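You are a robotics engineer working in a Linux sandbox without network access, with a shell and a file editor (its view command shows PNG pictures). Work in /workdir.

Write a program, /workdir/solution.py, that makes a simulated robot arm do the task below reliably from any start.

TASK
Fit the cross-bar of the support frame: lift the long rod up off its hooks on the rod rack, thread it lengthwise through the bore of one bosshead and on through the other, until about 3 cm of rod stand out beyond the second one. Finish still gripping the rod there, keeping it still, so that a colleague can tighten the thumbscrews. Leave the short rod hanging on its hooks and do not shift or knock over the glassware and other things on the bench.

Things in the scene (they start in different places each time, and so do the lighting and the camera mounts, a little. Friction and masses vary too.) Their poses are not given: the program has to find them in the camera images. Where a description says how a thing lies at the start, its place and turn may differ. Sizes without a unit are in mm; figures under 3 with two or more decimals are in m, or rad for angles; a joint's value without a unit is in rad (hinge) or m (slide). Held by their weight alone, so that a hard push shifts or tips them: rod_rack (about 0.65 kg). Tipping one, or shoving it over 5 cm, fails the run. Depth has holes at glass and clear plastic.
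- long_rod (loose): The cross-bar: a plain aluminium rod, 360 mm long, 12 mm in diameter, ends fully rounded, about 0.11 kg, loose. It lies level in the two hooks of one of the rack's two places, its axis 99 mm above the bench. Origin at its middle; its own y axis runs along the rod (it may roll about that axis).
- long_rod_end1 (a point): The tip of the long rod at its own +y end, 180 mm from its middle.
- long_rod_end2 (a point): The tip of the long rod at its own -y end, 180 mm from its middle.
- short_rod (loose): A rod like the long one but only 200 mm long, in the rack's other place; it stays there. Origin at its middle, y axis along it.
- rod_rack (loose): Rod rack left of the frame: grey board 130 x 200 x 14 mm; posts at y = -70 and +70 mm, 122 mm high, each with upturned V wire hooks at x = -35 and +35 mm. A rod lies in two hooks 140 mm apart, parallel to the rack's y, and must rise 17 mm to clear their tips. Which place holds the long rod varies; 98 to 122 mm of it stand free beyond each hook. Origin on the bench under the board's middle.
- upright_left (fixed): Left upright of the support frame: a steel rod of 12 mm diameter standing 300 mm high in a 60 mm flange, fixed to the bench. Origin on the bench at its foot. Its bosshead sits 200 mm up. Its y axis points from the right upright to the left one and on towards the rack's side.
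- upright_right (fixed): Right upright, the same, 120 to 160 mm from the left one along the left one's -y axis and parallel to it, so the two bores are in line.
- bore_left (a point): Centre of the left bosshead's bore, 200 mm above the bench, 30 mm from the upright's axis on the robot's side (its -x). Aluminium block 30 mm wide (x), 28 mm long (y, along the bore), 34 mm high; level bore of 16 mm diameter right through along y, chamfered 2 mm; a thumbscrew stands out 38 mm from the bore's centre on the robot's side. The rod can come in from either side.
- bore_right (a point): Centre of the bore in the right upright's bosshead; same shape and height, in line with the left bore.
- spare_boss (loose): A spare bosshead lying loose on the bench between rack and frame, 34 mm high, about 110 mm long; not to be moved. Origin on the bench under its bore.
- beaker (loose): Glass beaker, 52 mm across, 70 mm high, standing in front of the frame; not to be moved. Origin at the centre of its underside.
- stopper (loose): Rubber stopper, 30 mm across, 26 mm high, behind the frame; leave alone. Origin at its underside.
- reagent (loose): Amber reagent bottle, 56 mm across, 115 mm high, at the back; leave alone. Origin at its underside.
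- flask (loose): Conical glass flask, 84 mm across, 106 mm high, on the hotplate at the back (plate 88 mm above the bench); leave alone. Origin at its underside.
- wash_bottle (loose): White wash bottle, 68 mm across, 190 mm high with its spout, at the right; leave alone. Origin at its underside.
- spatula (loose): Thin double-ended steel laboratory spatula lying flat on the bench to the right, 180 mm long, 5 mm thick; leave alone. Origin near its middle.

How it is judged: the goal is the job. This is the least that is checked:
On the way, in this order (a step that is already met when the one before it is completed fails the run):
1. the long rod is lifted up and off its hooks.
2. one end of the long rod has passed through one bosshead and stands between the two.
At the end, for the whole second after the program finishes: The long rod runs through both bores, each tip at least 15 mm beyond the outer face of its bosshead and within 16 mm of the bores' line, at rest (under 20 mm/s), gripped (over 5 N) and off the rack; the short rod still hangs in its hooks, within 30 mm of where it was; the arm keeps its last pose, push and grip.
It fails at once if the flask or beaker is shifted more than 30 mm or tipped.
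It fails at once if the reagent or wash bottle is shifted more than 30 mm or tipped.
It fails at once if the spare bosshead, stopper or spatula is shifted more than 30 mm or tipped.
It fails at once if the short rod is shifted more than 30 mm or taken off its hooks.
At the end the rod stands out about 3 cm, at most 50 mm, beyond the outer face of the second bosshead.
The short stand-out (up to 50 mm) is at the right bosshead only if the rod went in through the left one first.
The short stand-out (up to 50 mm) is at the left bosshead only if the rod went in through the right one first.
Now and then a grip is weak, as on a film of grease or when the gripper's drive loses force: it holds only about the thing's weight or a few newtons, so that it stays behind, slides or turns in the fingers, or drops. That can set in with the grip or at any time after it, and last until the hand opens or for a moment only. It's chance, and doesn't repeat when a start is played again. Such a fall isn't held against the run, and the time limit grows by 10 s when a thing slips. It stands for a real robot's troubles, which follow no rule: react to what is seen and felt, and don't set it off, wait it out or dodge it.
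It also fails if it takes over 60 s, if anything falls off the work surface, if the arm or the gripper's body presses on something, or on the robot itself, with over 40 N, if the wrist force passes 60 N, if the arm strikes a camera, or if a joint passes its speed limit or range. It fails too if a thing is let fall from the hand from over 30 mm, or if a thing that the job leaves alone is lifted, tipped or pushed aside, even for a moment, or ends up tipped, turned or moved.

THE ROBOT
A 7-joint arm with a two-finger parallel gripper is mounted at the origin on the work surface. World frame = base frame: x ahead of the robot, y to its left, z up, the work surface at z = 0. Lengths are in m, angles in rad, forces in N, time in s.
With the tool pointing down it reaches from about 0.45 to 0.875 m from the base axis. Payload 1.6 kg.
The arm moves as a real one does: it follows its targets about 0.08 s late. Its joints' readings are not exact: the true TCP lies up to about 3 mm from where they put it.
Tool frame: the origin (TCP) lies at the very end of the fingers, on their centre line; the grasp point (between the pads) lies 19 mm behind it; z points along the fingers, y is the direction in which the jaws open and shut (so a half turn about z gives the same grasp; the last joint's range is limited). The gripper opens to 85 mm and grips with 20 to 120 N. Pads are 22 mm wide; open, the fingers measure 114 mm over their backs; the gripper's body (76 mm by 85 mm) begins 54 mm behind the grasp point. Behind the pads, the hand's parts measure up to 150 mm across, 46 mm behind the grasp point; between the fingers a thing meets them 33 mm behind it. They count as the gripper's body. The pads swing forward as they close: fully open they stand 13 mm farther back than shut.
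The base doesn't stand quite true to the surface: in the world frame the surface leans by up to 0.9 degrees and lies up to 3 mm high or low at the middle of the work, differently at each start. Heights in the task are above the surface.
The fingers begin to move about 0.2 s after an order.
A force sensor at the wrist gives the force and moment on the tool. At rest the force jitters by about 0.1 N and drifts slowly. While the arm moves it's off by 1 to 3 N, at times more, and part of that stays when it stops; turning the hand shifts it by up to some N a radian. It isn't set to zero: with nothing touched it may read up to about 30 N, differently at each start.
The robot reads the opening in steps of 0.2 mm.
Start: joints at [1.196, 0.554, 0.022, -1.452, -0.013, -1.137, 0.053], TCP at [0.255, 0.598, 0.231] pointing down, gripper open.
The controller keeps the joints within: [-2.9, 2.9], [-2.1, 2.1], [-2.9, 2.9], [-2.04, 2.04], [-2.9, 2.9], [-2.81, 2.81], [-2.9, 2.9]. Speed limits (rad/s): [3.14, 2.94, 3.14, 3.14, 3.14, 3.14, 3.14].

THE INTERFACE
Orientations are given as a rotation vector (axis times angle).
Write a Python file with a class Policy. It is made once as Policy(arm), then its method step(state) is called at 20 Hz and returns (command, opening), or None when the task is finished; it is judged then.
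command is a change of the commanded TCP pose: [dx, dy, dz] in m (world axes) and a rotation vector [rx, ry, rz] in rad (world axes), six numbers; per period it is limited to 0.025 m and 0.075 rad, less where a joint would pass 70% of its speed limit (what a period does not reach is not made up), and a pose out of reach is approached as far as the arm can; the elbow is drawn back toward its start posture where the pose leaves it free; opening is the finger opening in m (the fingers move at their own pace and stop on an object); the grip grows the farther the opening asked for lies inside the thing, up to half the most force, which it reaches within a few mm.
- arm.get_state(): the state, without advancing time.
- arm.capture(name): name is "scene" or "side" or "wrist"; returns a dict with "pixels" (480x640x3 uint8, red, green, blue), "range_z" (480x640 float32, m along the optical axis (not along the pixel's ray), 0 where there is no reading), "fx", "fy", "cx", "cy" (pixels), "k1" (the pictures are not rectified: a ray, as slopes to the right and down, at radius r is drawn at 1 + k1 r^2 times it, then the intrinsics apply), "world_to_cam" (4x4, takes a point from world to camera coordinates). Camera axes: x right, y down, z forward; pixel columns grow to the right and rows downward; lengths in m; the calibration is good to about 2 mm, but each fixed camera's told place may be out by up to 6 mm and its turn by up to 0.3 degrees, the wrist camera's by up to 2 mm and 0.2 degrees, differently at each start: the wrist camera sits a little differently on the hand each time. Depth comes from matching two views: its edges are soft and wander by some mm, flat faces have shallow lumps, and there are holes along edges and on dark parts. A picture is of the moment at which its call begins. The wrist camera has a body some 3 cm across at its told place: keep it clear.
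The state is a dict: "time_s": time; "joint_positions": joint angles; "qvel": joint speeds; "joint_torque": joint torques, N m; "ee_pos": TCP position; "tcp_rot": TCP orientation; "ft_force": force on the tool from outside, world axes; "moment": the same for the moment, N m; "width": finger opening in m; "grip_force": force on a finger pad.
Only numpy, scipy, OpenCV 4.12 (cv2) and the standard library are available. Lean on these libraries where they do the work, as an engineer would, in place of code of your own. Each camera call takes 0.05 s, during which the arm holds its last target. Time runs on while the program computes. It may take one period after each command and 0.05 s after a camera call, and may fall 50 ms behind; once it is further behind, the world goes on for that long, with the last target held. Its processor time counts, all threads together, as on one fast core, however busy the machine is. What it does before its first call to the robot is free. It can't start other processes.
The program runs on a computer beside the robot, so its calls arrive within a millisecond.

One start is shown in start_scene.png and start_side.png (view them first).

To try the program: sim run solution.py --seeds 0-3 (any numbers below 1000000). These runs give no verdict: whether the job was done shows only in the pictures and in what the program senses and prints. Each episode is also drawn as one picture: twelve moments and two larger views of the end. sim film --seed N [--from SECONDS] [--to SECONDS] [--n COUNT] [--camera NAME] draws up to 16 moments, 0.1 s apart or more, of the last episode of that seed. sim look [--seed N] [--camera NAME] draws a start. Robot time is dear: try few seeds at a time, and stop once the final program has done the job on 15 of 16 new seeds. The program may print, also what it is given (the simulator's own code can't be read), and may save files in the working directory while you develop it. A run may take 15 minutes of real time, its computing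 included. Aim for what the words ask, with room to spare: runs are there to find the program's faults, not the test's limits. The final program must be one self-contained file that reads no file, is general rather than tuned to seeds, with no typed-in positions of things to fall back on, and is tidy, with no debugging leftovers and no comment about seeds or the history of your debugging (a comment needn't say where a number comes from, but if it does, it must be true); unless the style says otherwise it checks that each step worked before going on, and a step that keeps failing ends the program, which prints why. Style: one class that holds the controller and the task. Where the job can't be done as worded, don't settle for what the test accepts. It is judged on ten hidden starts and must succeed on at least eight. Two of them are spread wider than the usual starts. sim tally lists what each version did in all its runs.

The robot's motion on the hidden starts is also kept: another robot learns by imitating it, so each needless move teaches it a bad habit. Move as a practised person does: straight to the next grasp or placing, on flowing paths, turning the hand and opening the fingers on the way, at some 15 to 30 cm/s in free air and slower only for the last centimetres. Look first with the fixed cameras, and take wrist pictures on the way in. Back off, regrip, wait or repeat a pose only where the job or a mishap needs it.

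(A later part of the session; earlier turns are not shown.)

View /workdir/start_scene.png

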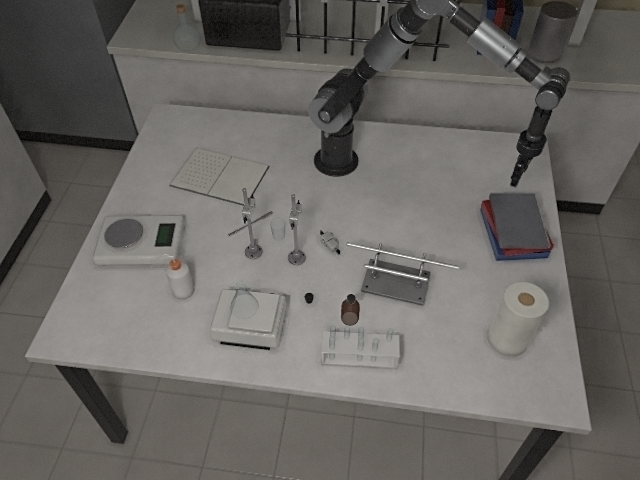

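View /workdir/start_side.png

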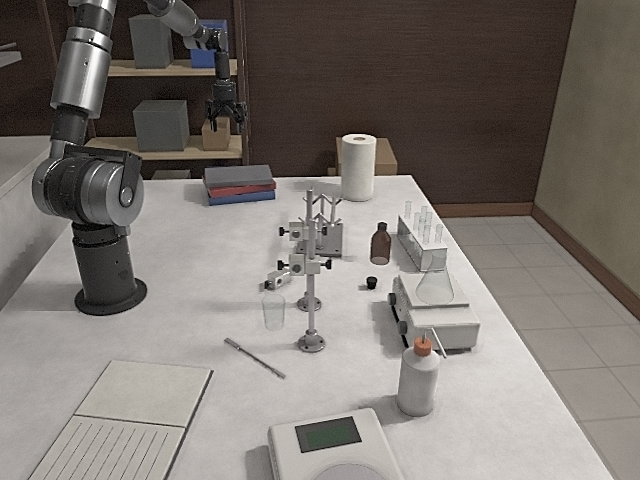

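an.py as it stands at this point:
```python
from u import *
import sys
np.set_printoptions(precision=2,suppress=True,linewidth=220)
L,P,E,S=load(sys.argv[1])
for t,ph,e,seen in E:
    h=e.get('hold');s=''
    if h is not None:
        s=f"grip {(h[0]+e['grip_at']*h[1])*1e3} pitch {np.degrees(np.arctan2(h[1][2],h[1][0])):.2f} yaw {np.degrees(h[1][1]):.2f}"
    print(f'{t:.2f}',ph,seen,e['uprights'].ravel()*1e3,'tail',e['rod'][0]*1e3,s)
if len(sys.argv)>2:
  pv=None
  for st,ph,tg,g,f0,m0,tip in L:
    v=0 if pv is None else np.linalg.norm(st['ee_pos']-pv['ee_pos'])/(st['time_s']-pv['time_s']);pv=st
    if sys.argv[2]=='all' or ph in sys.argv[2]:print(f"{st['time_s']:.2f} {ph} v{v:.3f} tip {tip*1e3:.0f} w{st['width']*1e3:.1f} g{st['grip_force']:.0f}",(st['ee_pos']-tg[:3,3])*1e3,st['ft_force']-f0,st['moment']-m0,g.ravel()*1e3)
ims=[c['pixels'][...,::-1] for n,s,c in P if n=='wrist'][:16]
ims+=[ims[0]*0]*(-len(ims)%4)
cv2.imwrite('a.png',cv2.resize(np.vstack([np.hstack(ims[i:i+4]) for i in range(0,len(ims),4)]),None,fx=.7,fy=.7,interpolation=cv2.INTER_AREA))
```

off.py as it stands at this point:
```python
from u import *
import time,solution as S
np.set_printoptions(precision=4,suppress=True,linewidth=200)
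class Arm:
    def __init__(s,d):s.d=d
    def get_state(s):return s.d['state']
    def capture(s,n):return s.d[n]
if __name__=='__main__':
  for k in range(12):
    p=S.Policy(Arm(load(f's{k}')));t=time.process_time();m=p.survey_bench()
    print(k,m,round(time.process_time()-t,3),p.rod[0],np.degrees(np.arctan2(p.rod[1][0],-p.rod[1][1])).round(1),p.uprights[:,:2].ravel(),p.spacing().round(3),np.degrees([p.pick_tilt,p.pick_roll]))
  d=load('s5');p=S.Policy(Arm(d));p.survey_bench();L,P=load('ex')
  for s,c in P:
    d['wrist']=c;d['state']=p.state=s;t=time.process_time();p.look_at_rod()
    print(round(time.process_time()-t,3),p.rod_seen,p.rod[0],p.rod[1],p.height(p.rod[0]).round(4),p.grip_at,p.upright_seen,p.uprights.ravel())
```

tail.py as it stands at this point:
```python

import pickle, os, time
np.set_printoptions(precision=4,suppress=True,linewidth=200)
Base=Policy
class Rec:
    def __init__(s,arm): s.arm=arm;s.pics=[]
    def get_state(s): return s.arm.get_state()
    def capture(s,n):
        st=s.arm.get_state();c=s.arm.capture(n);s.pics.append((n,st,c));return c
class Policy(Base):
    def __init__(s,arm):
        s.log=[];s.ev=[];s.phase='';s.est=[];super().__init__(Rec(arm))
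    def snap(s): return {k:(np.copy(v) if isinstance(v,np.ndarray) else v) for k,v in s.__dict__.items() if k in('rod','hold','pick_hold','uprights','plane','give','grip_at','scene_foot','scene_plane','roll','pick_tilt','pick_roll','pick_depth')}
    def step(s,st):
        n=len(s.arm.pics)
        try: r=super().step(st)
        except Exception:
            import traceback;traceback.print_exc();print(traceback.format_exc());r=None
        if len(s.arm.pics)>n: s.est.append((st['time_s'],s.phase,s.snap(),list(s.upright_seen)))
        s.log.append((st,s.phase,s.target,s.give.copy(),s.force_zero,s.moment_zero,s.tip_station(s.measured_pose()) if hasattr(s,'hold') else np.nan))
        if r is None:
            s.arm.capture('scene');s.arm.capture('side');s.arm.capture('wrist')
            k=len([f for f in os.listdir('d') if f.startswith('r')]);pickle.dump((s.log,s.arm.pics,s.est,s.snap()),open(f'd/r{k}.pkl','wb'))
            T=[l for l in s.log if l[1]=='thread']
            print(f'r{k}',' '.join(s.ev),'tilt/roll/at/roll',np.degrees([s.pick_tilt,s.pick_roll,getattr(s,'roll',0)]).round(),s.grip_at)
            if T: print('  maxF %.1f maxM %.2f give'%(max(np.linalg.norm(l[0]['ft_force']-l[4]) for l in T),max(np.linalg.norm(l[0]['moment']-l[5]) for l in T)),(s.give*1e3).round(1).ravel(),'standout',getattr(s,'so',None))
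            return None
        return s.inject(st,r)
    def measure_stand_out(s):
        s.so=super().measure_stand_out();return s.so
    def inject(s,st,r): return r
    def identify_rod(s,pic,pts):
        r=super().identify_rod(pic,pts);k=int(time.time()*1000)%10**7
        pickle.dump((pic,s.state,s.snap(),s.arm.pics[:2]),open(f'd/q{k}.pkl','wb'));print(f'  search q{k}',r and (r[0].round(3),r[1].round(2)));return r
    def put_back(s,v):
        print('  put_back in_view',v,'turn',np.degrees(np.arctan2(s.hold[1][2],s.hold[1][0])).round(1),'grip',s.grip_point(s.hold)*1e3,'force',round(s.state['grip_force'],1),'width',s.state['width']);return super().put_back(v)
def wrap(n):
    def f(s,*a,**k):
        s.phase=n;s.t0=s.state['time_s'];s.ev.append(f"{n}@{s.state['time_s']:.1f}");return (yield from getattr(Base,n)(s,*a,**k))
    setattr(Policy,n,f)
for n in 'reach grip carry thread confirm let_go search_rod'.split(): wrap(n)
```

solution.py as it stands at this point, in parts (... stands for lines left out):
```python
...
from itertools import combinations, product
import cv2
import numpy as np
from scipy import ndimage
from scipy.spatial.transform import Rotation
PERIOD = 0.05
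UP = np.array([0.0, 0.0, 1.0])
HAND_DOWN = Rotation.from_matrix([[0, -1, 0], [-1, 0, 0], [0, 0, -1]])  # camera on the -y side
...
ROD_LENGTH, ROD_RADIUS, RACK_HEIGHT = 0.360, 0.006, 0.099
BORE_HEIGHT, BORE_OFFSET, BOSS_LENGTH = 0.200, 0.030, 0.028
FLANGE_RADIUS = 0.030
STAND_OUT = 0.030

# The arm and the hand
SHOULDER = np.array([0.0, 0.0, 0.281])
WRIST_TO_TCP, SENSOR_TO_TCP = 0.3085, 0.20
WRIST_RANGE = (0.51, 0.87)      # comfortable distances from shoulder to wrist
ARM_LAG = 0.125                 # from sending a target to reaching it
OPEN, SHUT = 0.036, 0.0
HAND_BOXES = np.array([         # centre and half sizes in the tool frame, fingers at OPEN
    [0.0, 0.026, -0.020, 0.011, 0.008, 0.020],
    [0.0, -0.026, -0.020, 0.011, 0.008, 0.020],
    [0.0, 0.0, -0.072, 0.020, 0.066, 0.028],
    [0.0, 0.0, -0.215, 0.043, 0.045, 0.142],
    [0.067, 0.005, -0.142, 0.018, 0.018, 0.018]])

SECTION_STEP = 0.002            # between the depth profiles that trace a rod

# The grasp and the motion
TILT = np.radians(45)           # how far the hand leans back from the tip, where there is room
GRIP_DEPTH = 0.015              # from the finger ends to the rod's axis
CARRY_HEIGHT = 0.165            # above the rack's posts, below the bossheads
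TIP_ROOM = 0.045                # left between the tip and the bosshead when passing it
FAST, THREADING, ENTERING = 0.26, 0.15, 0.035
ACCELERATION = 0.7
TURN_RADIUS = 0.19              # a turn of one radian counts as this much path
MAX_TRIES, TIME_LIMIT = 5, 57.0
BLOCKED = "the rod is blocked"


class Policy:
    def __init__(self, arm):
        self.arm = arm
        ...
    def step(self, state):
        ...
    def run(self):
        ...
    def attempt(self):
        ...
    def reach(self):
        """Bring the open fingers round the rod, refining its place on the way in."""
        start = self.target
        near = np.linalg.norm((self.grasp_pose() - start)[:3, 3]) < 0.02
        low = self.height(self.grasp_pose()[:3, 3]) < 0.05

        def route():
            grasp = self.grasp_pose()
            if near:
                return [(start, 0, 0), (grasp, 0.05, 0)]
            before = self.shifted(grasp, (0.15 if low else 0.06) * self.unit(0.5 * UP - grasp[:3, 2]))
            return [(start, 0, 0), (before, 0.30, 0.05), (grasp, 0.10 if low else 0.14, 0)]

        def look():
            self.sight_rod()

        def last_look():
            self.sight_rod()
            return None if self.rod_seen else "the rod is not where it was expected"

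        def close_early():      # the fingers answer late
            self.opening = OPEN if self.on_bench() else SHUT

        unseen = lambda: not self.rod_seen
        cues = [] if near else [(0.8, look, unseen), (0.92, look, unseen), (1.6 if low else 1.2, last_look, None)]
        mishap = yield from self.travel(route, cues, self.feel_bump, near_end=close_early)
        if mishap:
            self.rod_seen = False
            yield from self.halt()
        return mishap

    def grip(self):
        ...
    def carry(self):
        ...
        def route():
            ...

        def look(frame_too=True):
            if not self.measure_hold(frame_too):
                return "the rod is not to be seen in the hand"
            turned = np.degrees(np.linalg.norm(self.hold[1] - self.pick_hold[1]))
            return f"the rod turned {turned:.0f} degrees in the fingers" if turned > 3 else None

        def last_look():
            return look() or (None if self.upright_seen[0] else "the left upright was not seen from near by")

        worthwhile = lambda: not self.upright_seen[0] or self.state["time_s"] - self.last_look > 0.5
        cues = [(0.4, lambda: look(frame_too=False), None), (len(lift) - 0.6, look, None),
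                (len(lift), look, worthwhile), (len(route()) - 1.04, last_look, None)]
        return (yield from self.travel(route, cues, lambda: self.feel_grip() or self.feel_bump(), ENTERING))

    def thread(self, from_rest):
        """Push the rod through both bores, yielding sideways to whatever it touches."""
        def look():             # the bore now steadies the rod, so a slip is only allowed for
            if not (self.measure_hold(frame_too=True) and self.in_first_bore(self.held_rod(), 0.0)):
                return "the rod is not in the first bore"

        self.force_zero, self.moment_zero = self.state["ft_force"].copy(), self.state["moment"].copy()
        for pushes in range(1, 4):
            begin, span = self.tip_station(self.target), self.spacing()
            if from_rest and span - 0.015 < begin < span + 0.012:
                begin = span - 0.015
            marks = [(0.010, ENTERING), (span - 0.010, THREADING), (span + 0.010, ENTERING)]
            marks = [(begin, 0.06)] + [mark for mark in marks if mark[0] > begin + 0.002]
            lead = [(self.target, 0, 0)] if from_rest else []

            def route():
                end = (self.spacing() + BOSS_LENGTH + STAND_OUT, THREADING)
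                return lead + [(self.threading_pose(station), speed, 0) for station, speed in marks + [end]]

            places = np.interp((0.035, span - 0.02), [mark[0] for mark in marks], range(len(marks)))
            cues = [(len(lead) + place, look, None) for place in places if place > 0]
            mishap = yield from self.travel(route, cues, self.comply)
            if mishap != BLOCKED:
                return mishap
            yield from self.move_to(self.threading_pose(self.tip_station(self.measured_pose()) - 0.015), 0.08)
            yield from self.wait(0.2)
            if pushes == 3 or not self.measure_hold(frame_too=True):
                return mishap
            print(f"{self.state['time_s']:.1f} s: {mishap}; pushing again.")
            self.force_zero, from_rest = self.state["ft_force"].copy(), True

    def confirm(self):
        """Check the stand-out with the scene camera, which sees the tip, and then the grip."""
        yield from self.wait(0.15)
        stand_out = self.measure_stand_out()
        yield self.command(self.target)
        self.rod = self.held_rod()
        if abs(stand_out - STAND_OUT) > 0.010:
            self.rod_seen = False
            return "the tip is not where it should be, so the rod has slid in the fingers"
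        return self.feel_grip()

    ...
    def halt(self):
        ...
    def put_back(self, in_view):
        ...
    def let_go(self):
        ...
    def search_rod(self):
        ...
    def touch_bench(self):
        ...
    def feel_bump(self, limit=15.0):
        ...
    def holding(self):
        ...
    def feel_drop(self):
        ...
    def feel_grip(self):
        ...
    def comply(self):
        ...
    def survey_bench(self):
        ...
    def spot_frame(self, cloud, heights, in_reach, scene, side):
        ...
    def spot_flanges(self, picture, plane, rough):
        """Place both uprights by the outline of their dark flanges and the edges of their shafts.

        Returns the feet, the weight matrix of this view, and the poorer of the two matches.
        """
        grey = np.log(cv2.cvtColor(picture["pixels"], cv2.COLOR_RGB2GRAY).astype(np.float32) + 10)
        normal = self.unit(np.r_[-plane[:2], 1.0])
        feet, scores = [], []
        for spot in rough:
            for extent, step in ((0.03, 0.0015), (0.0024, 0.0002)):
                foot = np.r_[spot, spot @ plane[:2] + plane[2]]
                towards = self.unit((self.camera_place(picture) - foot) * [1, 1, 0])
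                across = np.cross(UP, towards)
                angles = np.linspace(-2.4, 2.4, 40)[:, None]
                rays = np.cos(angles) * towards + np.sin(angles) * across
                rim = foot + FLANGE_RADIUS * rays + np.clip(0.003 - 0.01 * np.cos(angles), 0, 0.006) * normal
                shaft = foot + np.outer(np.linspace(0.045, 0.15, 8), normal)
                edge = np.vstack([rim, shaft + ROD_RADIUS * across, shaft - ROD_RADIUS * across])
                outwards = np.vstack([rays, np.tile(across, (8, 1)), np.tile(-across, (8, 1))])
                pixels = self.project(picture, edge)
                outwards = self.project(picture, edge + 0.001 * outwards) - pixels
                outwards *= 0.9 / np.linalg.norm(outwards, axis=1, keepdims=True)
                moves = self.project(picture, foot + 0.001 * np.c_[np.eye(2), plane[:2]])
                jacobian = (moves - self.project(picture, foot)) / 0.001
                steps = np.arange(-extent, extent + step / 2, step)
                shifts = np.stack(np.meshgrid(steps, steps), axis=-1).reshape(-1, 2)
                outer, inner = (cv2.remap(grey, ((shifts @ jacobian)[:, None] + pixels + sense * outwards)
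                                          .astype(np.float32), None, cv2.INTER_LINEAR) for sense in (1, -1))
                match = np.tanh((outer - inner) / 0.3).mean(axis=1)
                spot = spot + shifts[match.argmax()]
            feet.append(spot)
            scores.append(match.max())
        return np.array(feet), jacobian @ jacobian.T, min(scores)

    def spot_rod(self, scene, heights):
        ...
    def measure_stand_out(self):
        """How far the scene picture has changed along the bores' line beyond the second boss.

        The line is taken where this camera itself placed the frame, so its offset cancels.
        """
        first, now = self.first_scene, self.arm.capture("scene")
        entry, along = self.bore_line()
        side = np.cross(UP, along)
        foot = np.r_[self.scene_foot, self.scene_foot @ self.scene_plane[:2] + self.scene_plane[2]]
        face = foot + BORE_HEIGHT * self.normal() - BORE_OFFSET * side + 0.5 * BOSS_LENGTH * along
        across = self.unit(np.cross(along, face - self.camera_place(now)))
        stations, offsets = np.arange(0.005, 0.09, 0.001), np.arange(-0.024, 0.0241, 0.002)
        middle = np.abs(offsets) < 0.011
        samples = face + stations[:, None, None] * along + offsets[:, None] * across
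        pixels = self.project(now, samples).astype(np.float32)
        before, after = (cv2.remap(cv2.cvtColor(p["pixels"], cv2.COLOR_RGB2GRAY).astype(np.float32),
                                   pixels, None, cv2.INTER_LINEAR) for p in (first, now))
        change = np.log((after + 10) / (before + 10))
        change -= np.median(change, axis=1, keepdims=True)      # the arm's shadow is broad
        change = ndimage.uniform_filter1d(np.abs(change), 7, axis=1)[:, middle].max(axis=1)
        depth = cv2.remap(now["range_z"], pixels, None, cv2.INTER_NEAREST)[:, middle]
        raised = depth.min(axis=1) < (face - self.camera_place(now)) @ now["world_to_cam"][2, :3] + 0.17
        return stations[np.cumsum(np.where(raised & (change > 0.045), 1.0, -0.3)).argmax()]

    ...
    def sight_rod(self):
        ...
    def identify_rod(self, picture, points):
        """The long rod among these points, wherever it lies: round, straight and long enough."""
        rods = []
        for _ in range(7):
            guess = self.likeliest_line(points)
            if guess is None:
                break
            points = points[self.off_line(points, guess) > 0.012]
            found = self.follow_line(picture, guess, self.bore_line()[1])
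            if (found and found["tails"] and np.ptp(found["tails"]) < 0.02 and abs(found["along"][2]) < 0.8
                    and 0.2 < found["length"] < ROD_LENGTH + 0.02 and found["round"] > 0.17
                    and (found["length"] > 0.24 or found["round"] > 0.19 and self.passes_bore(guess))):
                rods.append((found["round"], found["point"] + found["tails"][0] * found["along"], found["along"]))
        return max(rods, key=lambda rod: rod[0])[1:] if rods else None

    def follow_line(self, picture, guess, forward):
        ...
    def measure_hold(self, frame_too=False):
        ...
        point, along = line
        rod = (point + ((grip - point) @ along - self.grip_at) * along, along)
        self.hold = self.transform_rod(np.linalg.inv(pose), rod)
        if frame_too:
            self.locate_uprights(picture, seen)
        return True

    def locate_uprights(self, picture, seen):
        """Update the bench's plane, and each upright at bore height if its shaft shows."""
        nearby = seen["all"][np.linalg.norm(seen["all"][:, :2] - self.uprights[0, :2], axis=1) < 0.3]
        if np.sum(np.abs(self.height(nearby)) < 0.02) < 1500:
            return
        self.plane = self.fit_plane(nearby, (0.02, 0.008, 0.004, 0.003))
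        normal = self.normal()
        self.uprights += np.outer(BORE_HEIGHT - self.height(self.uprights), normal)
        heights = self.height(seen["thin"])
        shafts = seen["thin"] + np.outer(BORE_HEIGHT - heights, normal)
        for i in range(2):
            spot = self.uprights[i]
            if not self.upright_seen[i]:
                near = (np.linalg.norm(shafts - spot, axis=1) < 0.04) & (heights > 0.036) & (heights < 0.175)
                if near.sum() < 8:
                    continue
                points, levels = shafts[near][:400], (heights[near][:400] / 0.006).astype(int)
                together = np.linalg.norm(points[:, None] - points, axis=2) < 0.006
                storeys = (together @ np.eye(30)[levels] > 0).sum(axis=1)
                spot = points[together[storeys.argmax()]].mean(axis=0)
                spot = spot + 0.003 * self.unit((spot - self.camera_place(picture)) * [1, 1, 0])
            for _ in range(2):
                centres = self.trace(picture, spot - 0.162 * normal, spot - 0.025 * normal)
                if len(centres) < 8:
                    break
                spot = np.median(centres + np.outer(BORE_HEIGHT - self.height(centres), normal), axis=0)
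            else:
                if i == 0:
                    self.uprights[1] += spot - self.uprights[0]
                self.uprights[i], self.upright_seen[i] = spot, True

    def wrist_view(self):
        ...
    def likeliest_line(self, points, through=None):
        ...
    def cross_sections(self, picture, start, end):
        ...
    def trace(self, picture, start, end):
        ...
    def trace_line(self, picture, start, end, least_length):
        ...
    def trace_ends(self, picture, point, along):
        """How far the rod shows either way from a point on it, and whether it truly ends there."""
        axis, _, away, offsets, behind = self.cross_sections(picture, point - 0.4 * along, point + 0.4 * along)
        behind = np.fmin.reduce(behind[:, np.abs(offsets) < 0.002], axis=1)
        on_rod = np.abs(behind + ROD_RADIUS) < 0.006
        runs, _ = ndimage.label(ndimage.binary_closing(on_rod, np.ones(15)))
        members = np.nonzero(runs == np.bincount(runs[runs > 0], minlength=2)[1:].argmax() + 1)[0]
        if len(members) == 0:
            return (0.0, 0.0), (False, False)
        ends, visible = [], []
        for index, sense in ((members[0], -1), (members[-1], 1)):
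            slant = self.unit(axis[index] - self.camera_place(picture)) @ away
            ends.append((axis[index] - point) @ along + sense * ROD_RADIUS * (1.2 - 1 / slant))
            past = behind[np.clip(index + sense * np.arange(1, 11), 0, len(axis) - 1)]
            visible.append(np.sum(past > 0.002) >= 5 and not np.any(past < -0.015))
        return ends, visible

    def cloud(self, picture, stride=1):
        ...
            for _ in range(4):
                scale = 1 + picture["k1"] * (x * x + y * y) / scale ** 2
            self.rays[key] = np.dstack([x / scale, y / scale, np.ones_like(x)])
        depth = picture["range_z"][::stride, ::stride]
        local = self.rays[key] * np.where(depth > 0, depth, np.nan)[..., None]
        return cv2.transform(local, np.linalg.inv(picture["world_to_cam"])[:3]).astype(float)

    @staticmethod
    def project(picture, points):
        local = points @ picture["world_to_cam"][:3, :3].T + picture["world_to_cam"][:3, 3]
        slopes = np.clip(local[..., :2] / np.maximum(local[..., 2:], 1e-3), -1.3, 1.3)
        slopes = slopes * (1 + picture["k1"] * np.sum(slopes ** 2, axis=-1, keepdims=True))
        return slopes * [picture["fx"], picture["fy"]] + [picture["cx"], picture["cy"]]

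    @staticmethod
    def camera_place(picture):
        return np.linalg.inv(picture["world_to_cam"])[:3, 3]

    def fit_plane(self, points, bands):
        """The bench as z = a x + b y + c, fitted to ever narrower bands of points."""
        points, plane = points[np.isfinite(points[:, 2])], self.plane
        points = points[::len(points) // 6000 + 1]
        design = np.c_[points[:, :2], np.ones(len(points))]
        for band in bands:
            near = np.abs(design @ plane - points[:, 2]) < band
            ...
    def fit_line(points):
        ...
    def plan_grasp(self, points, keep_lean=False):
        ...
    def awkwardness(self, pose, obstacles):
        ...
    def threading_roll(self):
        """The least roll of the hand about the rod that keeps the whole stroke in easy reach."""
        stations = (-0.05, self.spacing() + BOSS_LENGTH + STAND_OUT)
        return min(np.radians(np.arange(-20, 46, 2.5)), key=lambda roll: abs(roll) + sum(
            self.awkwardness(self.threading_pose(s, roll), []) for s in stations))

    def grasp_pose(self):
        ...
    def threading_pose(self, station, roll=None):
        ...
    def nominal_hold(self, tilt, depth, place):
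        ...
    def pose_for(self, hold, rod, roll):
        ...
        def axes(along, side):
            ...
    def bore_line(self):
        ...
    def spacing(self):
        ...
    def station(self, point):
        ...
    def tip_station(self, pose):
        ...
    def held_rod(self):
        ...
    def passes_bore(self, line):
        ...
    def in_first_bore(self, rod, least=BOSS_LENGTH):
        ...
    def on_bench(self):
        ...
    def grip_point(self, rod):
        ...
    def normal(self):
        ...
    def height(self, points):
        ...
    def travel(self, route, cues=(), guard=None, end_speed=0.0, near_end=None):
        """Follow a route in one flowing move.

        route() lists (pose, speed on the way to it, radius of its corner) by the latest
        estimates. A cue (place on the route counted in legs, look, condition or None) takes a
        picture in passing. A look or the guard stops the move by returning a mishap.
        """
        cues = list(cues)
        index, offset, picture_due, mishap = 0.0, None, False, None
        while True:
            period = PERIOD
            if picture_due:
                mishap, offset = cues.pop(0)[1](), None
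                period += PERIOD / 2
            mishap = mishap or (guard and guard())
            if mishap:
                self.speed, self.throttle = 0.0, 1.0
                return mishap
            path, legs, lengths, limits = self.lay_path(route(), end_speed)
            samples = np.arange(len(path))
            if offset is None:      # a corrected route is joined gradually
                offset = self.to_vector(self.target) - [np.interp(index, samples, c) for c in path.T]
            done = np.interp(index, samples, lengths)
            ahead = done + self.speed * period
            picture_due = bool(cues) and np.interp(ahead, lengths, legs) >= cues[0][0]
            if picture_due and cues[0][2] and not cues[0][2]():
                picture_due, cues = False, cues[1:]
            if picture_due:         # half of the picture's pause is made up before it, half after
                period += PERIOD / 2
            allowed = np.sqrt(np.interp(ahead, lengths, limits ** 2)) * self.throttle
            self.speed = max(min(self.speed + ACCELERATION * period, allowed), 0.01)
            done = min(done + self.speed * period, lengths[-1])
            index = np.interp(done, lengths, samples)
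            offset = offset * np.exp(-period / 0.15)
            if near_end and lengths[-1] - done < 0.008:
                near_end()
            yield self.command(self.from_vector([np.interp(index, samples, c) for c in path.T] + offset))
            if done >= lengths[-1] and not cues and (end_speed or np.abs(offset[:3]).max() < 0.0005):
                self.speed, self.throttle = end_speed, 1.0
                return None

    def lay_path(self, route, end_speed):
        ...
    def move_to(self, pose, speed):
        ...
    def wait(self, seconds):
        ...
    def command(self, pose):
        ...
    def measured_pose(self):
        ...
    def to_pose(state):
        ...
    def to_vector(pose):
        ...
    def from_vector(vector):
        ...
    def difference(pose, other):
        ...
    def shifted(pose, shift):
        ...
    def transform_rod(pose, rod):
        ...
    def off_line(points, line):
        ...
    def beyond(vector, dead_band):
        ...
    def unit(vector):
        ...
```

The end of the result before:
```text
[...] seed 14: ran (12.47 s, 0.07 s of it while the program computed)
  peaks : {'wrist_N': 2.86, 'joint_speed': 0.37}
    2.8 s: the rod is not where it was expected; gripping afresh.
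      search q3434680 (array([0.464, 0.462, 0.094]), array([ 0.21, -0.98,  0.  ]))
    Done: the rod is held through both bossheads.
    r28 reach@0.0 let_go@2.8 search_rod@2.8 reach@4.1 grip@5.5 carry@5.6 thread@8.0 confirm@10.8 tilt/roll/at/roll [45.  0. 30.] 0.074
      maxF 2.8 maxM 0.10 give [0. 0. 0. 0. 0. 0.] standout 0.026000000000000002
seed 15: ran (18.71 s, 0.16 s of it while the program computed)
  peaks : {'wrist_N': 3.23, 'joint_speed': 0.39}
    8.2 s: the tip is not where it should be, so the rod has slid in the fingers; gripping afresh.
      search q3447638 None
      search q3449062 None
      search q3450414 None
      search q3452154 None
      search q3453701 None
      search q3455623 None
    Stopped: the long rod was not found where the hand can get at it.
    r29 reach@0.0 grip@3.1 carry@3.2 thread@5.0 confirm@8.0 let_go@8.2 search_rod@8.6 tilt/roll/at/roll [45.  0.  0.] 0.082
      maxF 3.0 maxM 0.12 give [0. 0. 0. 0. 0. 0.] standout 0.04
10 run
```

```bash
cd /workdir; python3 an.py r29; cp a.png b.png; python3 an.py r28 | head -5; python3 - <<'E'
from off import *
L,P,E,S_=load('r29');sc=[c for n,s,c in P if n=='scene'];m=proj(sc[0],S_['uprights'][1]).astype(int)
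cv2.imwrite('c.png',np.hstack([cv2.resize(c['pixels'][m[1]-35:m[1]+55,m[0]-40:m[0]+70,::-1],None,fx=8,fy=8,interpolation=cv2.INTER_CUBIC) for c in sc[:2]]))
E
```

View /workdir/b.png

View /workdir/a.png

View /workdir/c.png

```text
0.00 reach [False, False] [ 524.92   16.83  196.22  497.81 -134.64  193.96] tail [407.44 395.97 101.26] 
1.99 reach [False, False] [ 524.91   16.85  194.71  497.8  -134.63  193.04] tail [399.93 394.22  98.86] 
2.54 reach [True, False] [ 525.68   12.48  195.53  498.57 -139.    193.84] tail [400.09 394.26  99.88] 
3.44 carry [True, False] [ 525.68   12.48  195.53  498.57 -139.    193.84] tail [400.09 394.26  99.88] grip [  0.54  -3.11 -15.95] pitch 45.48 yaw 0.18
4.19 carry [True, False] [ 525.69   12.47  195.93  498.57 -139.01  194.04] tail [400.09 394.26  99.88] grip [  0.61  -2.97 -16.01] pitch 45.49 yaw 0.11
4.94 carry [True, False] [ 526.25   11.5   196.05  499.13 -139.97  193.66] tail [400.09 394.26  99.88] grip [  0.61  -3.13 -16.02] pitch 45.48 yaw 0.09
5.94 thread [True, False] [ 526.3    11.43  196.32  499.18 -140.04  193.9 ] tail [400.09 394.26  99.88] grip [  0.5   -3.16 -15.91] pitch 45.38 yaw 0.14
6.59 thread [True, False] [ 524.8    11.8   196.69  497.68 -139.67  194.23] tail [400.09 394.26  99.88] grip [  0.5   -2.91 -15.91] pitch 45.39 yaw -0.01
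8.14 confirm [True, False] [ 524.8    11.8   196.69  497.68 -139.67  194.23] tail [400.09 394.26  99.88] grip [  0.5   -2.91 -15.91] pitch 45.39 yaw -0.01
10.09 search_rod [True, False] [ 524.8    11.8   196.69  497.68 -139.67  194.23] tail [524.13 176.63 199.05] grip [  0.5   -2.91 -15.91] pitch 45.39 yaw -0.01
10.86 search_rod [True, False] [ 524.8    11.8   196.69  497.68 -139.67  194.23] tail [524.13 176.63 199.05] grip [  0.5   -2.91 -15.91] pitch 45.39 yaw -0.01
12.11 search_rod [True, False] [ 524.8    11.8   196.69  497.68 -139.67  194.23] tail [524.13 176.63 199.05] grip [  0.5   -2.91 -15.91] pitch 45.39 yaw -0.01
13.86 search_rod [True, False] [ 524.8    11.8   196.69  497.68 -139.67  194.23] tail [524.13 176.63 199.05] grip [  0.5   -2.91 -15.91] pitch 45.39 yaw -0.01
15.31 search_rod [True, False] [ 524.8    11.8   196.69  497.68 -139.67  194.23] tail [524.13 176.63 199.05] grip [  0.5   -2.91 -15.91] pitch 45.39 yaw -0.01
17.21 search_rod [True, False] [ 524.8    11.8   196.69  497.68 -139.67  194.23] tail [524.13 176.63 199.05] grip [  0.5   -2.91 -15.91] pitch 45.39 yaw -0.01
0.00 reach [False, False] [ 494.1  -210.93  206.66  525.55 -344.43  206.53] tail [471.89 471.27 106.12] 
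1.98 reach [False, False] [ 494.08 -210.98  199.    525.53 -344.47  199.74] tail [461.22 468.92  93.63] 
2.23 reach [False, False] [ 494.08 -210.98  199.23  525.54 -344.47  200.09] tail [461.29 468.94  93.57] 
2.52 reach [False, False] [ 494.08 -210.98  199.47  525.54 -344.46  200.44] tail [461.99 469.09  93.58] 
4.08 reach [False, False] [ 494.09 -210.97  200.26  525.54 -344.46  201.32] tail [463.86 462.38  94.09]
```

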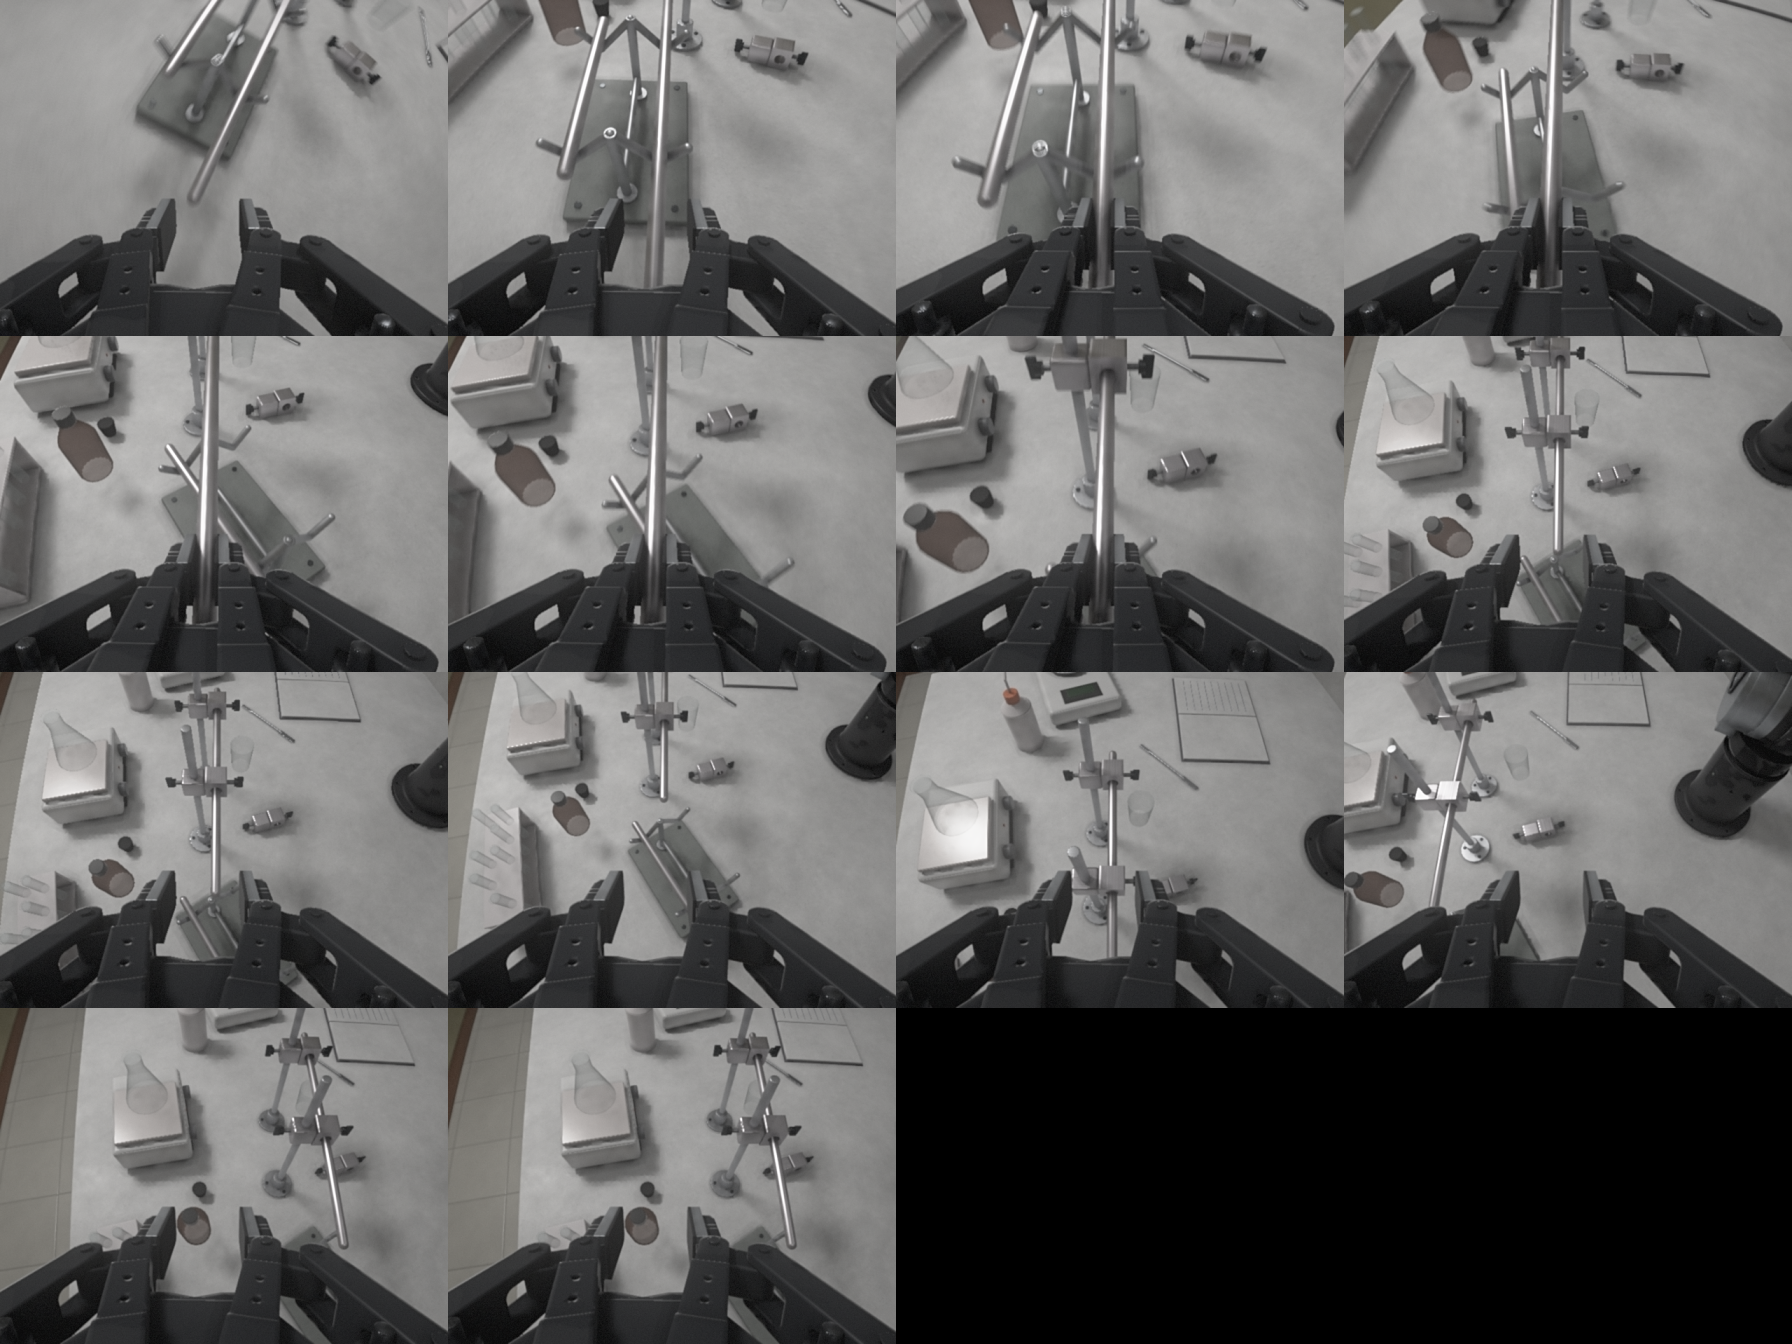

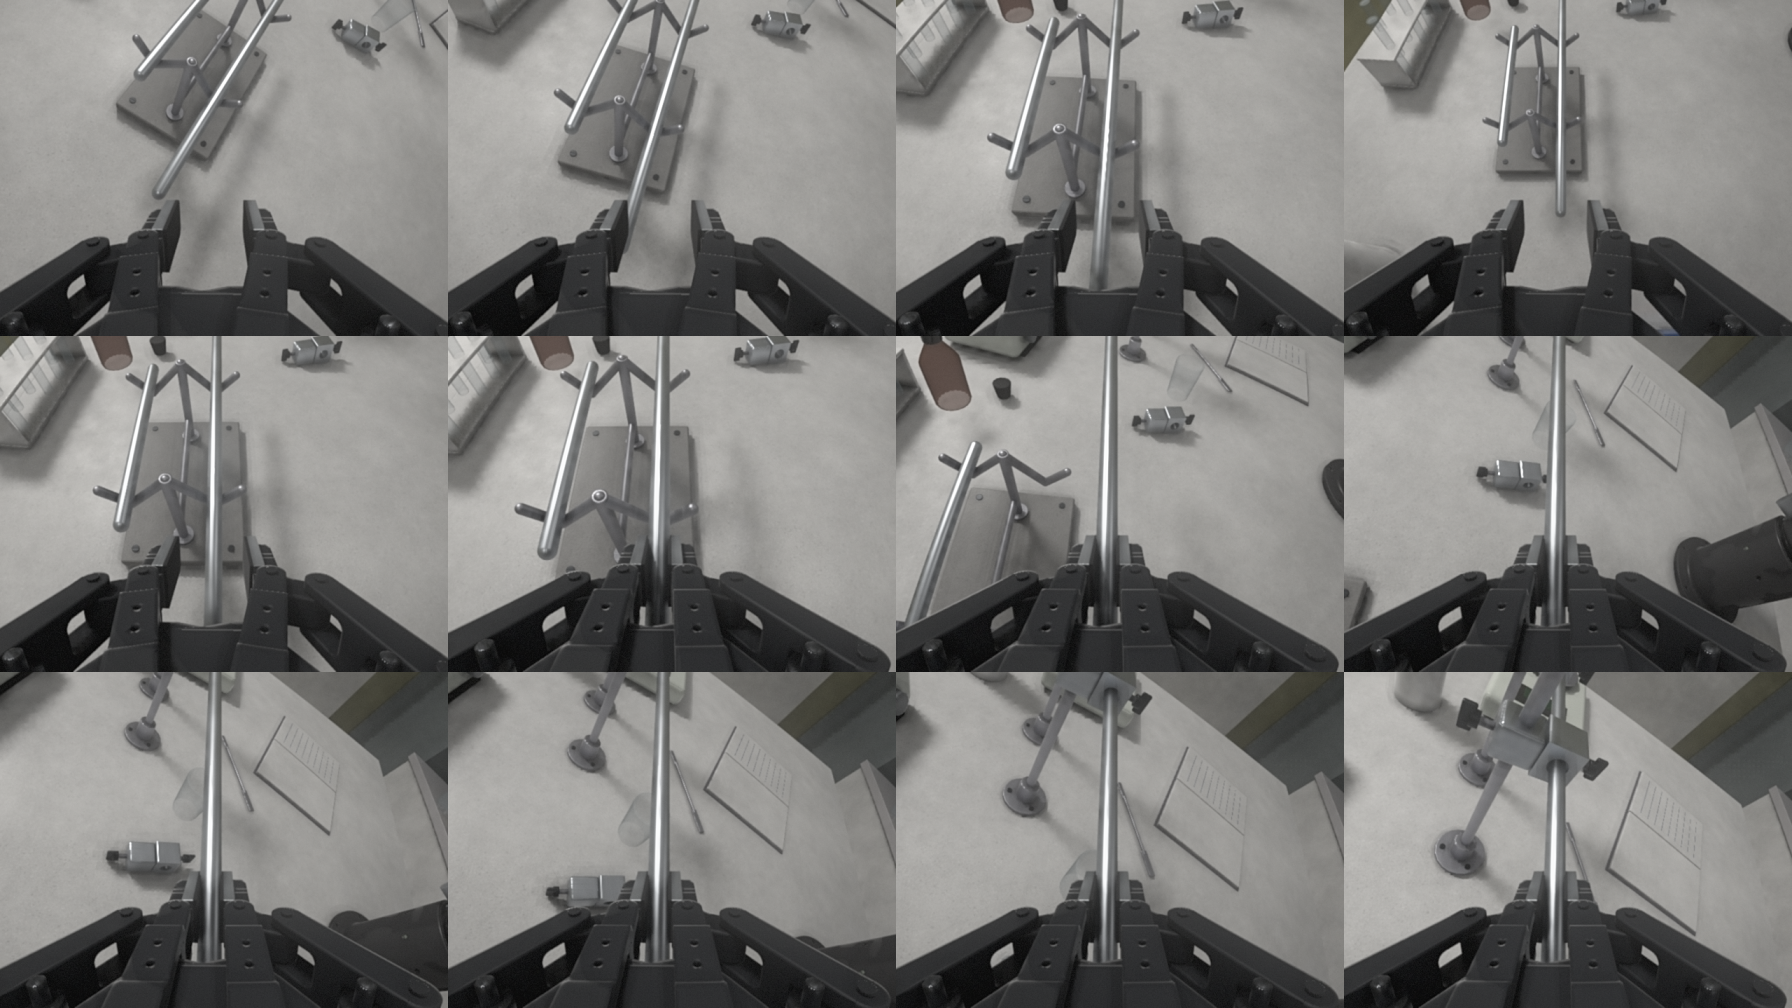

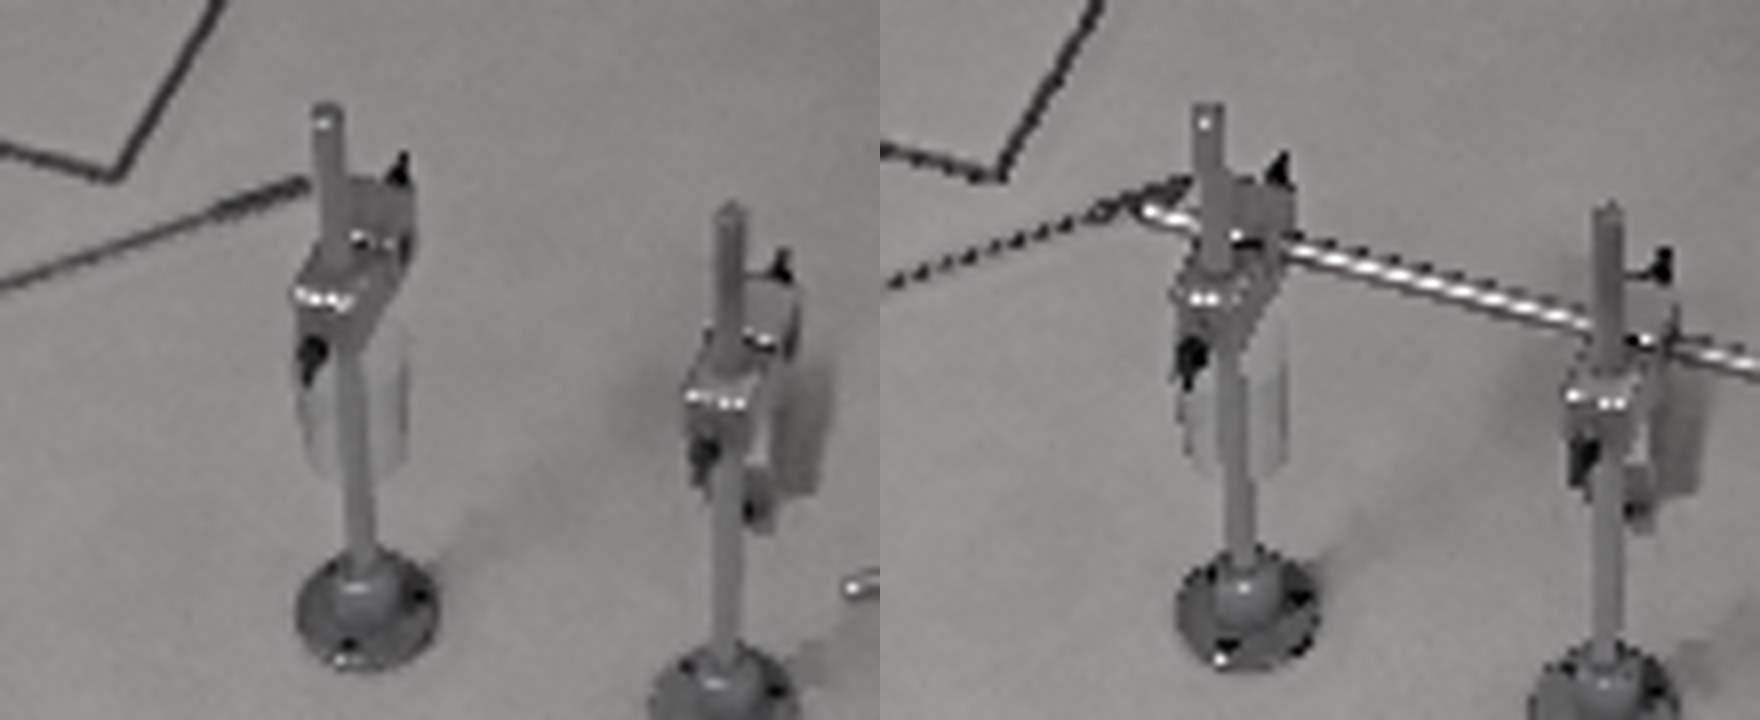

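```bash
cd /workdir; cat > ed.py <<'E'
s=open('solution.py').read()
def rep(a,b):
    global s
    assert s.count(a)==1,(a,s.count(a));s=s.replace(a,b)
def block(a,b,new):
    global s
    i=s.index(a);j=s.index(b,i);s=s[:i]+new+s[j:]
def save(): open('solution.py','w').write(s)
E
python3 - <<'E'
from ed import *
block("        unseen = lambda","        mishap = yield from self.travel(route, cues, self.feel_bump",'''        unseen = lambda: not self.rod_seen and self.since_look() > 0.15
        cues = [(lambda place: unseen() and self.tail_in_view(), look),
                (lambda place: unseen() and place > 0.88, look),
                (lambda place: place > (1.6 if low else 1.2), last_look)]
''')
rep("self.travel(route, cues, self.feel_bump, near_end","self.travel(route, [] if near else cues, self.feel_bump, near_end")
block("        def last_look():\n            return look() or","    def thread(",'''        last = len(route()) - 1
        worthwhile = lambda: self.since_look() > 0.5 or not self.upright_seen[0]
        cues = [(lambda place: place > 0.4, lambda: look(frame_too=False)),
                (lambda place: place > len(lift) - 0.6, look),
                (lambda place: len(lift) < place < last - 0.5 and worthwhile(), look),
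                (lambda place: place > last - 0.04, look)]
        mishap = yield from self.travel(route, cues, lambda: self.feel_grip() or self.feel_bump(), ENTERING)
        if not mishap and not self.upright_seen[0]:     # hidden from here, so look from one side
            self.roll += -0.35 if self.roll > 0.4 else 0.35
            yield from self.move_to(self.threading_pose(-0.02), 0.1)
            mishap = look() or (None if self.upright_seen[0] else "the left upright does not show")
        return mishap

''')
rep("cues = [(len(lead) + place, look, None) for place in places if place > 0]","cues = [(lambda place, due=due: place > len(lead) + due, look) for due in places if due > 0]")
block('''        estimates. A cue''',"            mishap = mishap or (guard",'''        estimates. A cue (test of the place on the route, counted in legs; look) takes one
        picture in passing. A look or the guard stops the move by returning a mishap.
        """
        cues = list(cues)
        index, offset, due, mishap = 0.0, None, None, None
        while True:
            period = PERIOD
            if due:
                cues.remove(due)
                mishap, offset = due[1](), None
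                period += PERIOD / 2
''')
block("            picture_due = bool(cues)","                period += PERIOD / 2\n            allowed",'''            place = np.interp(ahead, lengths, legs)
            due = next((cue for cue in cues if cue[0](place)), None)
            if due:                 # half of the picture's pause is made up before it, half after
''')
rep("done >= lengths[-1] and not cues and","done >= lengths[-1] and not due and")
rep("    def locate_uprights",'''    def since_look(self):
        return self.state["time_s"] - self.last_look

    def tail_in_view(self):
        """Whether the rod's tail is well inside the wrist picture and clear of the fingers."""
        x, y, z = self.transform_rod(np.linalg.inv(self.measured_pose()), self.rod)[0] - WRIST_CAMERA
        return -0.28 * z < x < -0.02 * z and abs(y) < 0.55 * z

    def locate_uprights''')
rep("HAND_BOXES = np","WRIST_CAMERA = (0.067, 0.005, -0.142)   # in the tool frame\nHAND_BOXES = np")
rep("[0.067, 0.005, -0.142, 0.018","[*WRIST_CAMERA, 0.018")
block("        runs, _ = ndimage.label(ndimage.binary_closing","        if len(members) == 0",'''        runs, _ = ndimage.label(ndimage.binary_closing(on_rod | (behind < -0.012), np.ones(12)))
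        members = np.nonzero(on_rod & (runs == np.bincount(runs[on_rod], minlength=2)[1:].argmax() + 1))[0]
''')
rep('''0.2 < found["length"] < ROD_LENGTH + 0.02 and found["round"] > 0.17
                    and (found["length"] > 0.24 or found["round"] > 0.19 and self.passes_bore(guess))):''','''0.24 < found["length"] < ROD_LENGTH + 0.02 and found["round"] > 0.15):''')
rep('''key=lambda roll: abs(roll) + sum(''','''key=lambda roll: abs(roll - VIEW_ROLL) + sum(''')
rep('"""The least roll of the hand about the rod that keeps the whole stroke in easy reach."""','"""A roll of the hand about the rod that keeps the whole stroke in easy reach."""')
rep("GRIP_DEPTH = 0.015","VIEW_ROLL = np.radians(7.5)     # lets the wrist camera see the left upright past the held rod\nGRIP_DEPTH = 0.015")
rep('''        before, after = (cv2.remap(cv2.cvtColor(p["pixels"], cv2.COLOR_RGB2GRAY).astype(np.float32),
                                   pixels, None, cv2.INTER_LINEAR) for p in (first, now))
        change = np.log((after + 10) / (before + 10))
''','''        change = cv2.GaussianBlur(self.log_grey(now) - self.log_grey(first), None, 0.7)
        change = cv2.remap(change, pixels, None, cv2.INTER_LINEAR)
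''')
rep('''grey = np.log(cv2.cvtColor(picture["pixels"], cv2.COLOR_RGB2GRAY).astype(np.float32) + 10)''','grey = self.log_grey(picture)')
rep('''    @staticmethod
    def camera_place''','''    @staticmethod
    def log_grey(picture):
        return np.log(cv2.cvtColor(picture["pixels"], cv2.COLOR_RGB2GRAY).astype(np.float32) + 10)

    @staticmethod
    def camera_place''')
rep("        return stations[np.cumsum(","        self.dbg=change,raised\n        return stations[np.cumsum(")
rep("if abs(stand_out - STAND_OUT) > 0.010:","if not 0.020 < stand_out < 0.046:")
rep("MAX_TRIES, TIME_LIMIT = 5,","MAX_TRIES, TIME_LIMIT = 6,")
save()
t=open('tail.py').read()
t=t.replace("pickle.dump((s.log,s.arm.pics,s.est,s.snap()),open(f'd/r{k}.pkl','wb'))","k=int(time.time()*100)%10**6;pickle.dump((s.log,s.arm.pics[:14]+s.arm.pics[14:][-6:],s.est,s.snap()),open(f'd/r{k}.pkl','wb'))")
open('tail.py','w').write(t)
E
cat > t4.py <<'E'
from off import *
import glob
np.set_printoptions(precision=3)
for k in (0,15,16,17,18,19,20,21,22,23,26,27,28,29):
    L,P,E,S_=load(f'r{k}');d={'scene':P[0][2],'side':P[1][2],'state':L[0][0]};p=S.Policy(Arm(d));p.survey_bench()
    d['scene']=[c for n,s,c in P if n=='scene'][1];print(k,p.measure_stand_out(),(p.dbg[0][:48:3]*100).astype(int),5+np.argmin(p.dbg[1]))
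for f in sorted(glob.glob('d/q*')):
    pic,st,sn,fx=pickle.load(open(f,'rb'));d={'scene':fx[0][2],'side':fx[1][2],'state':st,'wrist':pic};p=S.Policy(Arm(d));p.survey_bench();p.__dict__.update(sn)
    fl=p.follow_line;o=[]
    def g(*a):
        r=fl(*a)
        if r:o.append((round(float(r['length']),3),round(float(r['round']),3),np.array(r['tails'])))
        return r
    p.follow_line=g;pic,seen=p.wrist_view();t=time.process_time();r=p.identify_rod(pic,seen['thin']);print(f,r and r[0],round(time.process_time()-t,2),o)
E
python3 t4.py
```

```text
0 0.032 [ 4  6  8  7  9 11 10  9  7  4  1  0  0  0  0  0] 34
15 0.031000000000000003 [41 42 40 38 36 33 31 24  9  2  0  0  0  0  0  0] 34
16 0.029 [10 11  9  7  6  7 11 12  6  1  0  0  0  0  0  0] 30
17 0.033 [ 3 10 14 13 10 10 10 11 12  7  1  1  1  1  0  0] 37
18 0.030000000000000002 [ 0  3  9 12 13 11 10 10  6  2  0  0  0  0  0  0] 47
19 0.030000000000000002 [ 3  8 10 11 10  9  8  7  6  2  0  0  0  0  0  1] 33
20 0.030000000000000002 [ 9  9  6  6  7  8  9 12  8  2  0  0  0  0  0  0] 43
21 0.027 [ 7 12 15 16 17 17 13  6  2  0  0  0  0  0  0  0] 32
22 0.019 [0 1 2 4 4 4 3 3 1 0 1 0 0 0 0 0] 38
23 0.030000000000000002 [ 0  5  9 14 18 17 16 14  8  2  0  0  0  0  0  0] 34
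26 0.030000000000000002 [ 4  3 10 16 17 17 16 14  7  1  0  0  0  0  0  0] 36
27 0.028 [2 5 7 8 8 9 8 7 5 1 0 0 0 0 0 0] 29
28 0.026000000000000002 [ 9 10 10  8  6  7  8  5  1  0  0  0  0  0  0  0] 23
29 0.041 [ 9 11  8  7 16 16 11 12 14 14  8  2  7 11  8  5] 42
d/q3379606.pkl [0.425 0.461 0.102] 0.09 [(0.354, 0.296, array([-0.159])), (0.197, 0.158, array([-0.093, -0.256])), (0.144, 0.088, array([-0.068]))]
d/q3404167.pkl [0.426 0.459 0.103] 0.09 [(0.354, 0.324, array([-0.153])), (0.197, 0.162, array([-0.095, -0.258])), (0.121, 0.066, array([-0.298]))]
d/q3406609.pkl None 0.09 [(0.314, 0.286, array([], dtype=float64)), (0.196, 0.166, array([-0.095, -0.258])), (0.218, 0.15, array([-0.11 , -0.252]))]
d/q3408314.pkl [0.542 0.459 0.095] 0.08 [(0.358, 0.274, array([-0.163])), (0.198, 0.158, array([-0.103, -0.265]))]
d/q3417855.pkl [0.424 0.46  0.103] 0.09 [(0.358, 0.3, array([-0.165])), (0.201, 0.162, array([-0.095, -0.254])), (0.122, 0.06, array([-0.064]))]
d/q3434680.pkl [0.463 0.464 0.094] 0.09 [(0.34, 0.302, array([-0.159])), (0.195, 0.16, array([-0.097, -0.262])), (0.116, 0.052, array([-0.297]))]
d/q3447638.pkl [0.524 0.176 0.197] 0.09 [(0.283, 0.17, array([-0.233])), (0.356, 0.2, array([-0.137]))]
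d/q3449062.pkl [0.523 0.175 0.197] 0.09 [(0.354, 0.226, array([-0.141, -0.147])), (0.287, 0.178, array([-0.233])), (0.21, 0.108, array([], dtype=float64))]
d/q3450414.pkl [0.524 0.173 0.197] 0.1 [(0.273, 0.16, array([-0.122])), (0.257, 0.16, array([], dtype=float64)), (0.158, 0.118, array([-0.274]))]
d/q3452154.pkl [0.523 0.18  0.198] 0.08 [(0.276, 0.18, array([-0.201])), (0.282, 0.182, array([-0.133]))]
d/q3453701.pkl [0.523 0.178 0.197] 0.09 [(0.345, 0.214, array([-0.158])), (0.282, 0.12, array([-0.112]))]
d/q3455623.pkl [0.524 0.176 0.198] 0.09 [(0.357, 0.174, array([-0.122])), (0.284, 0.188, array([-0.137])), (0.273, 0.164, array([], dtype=float64))]
```

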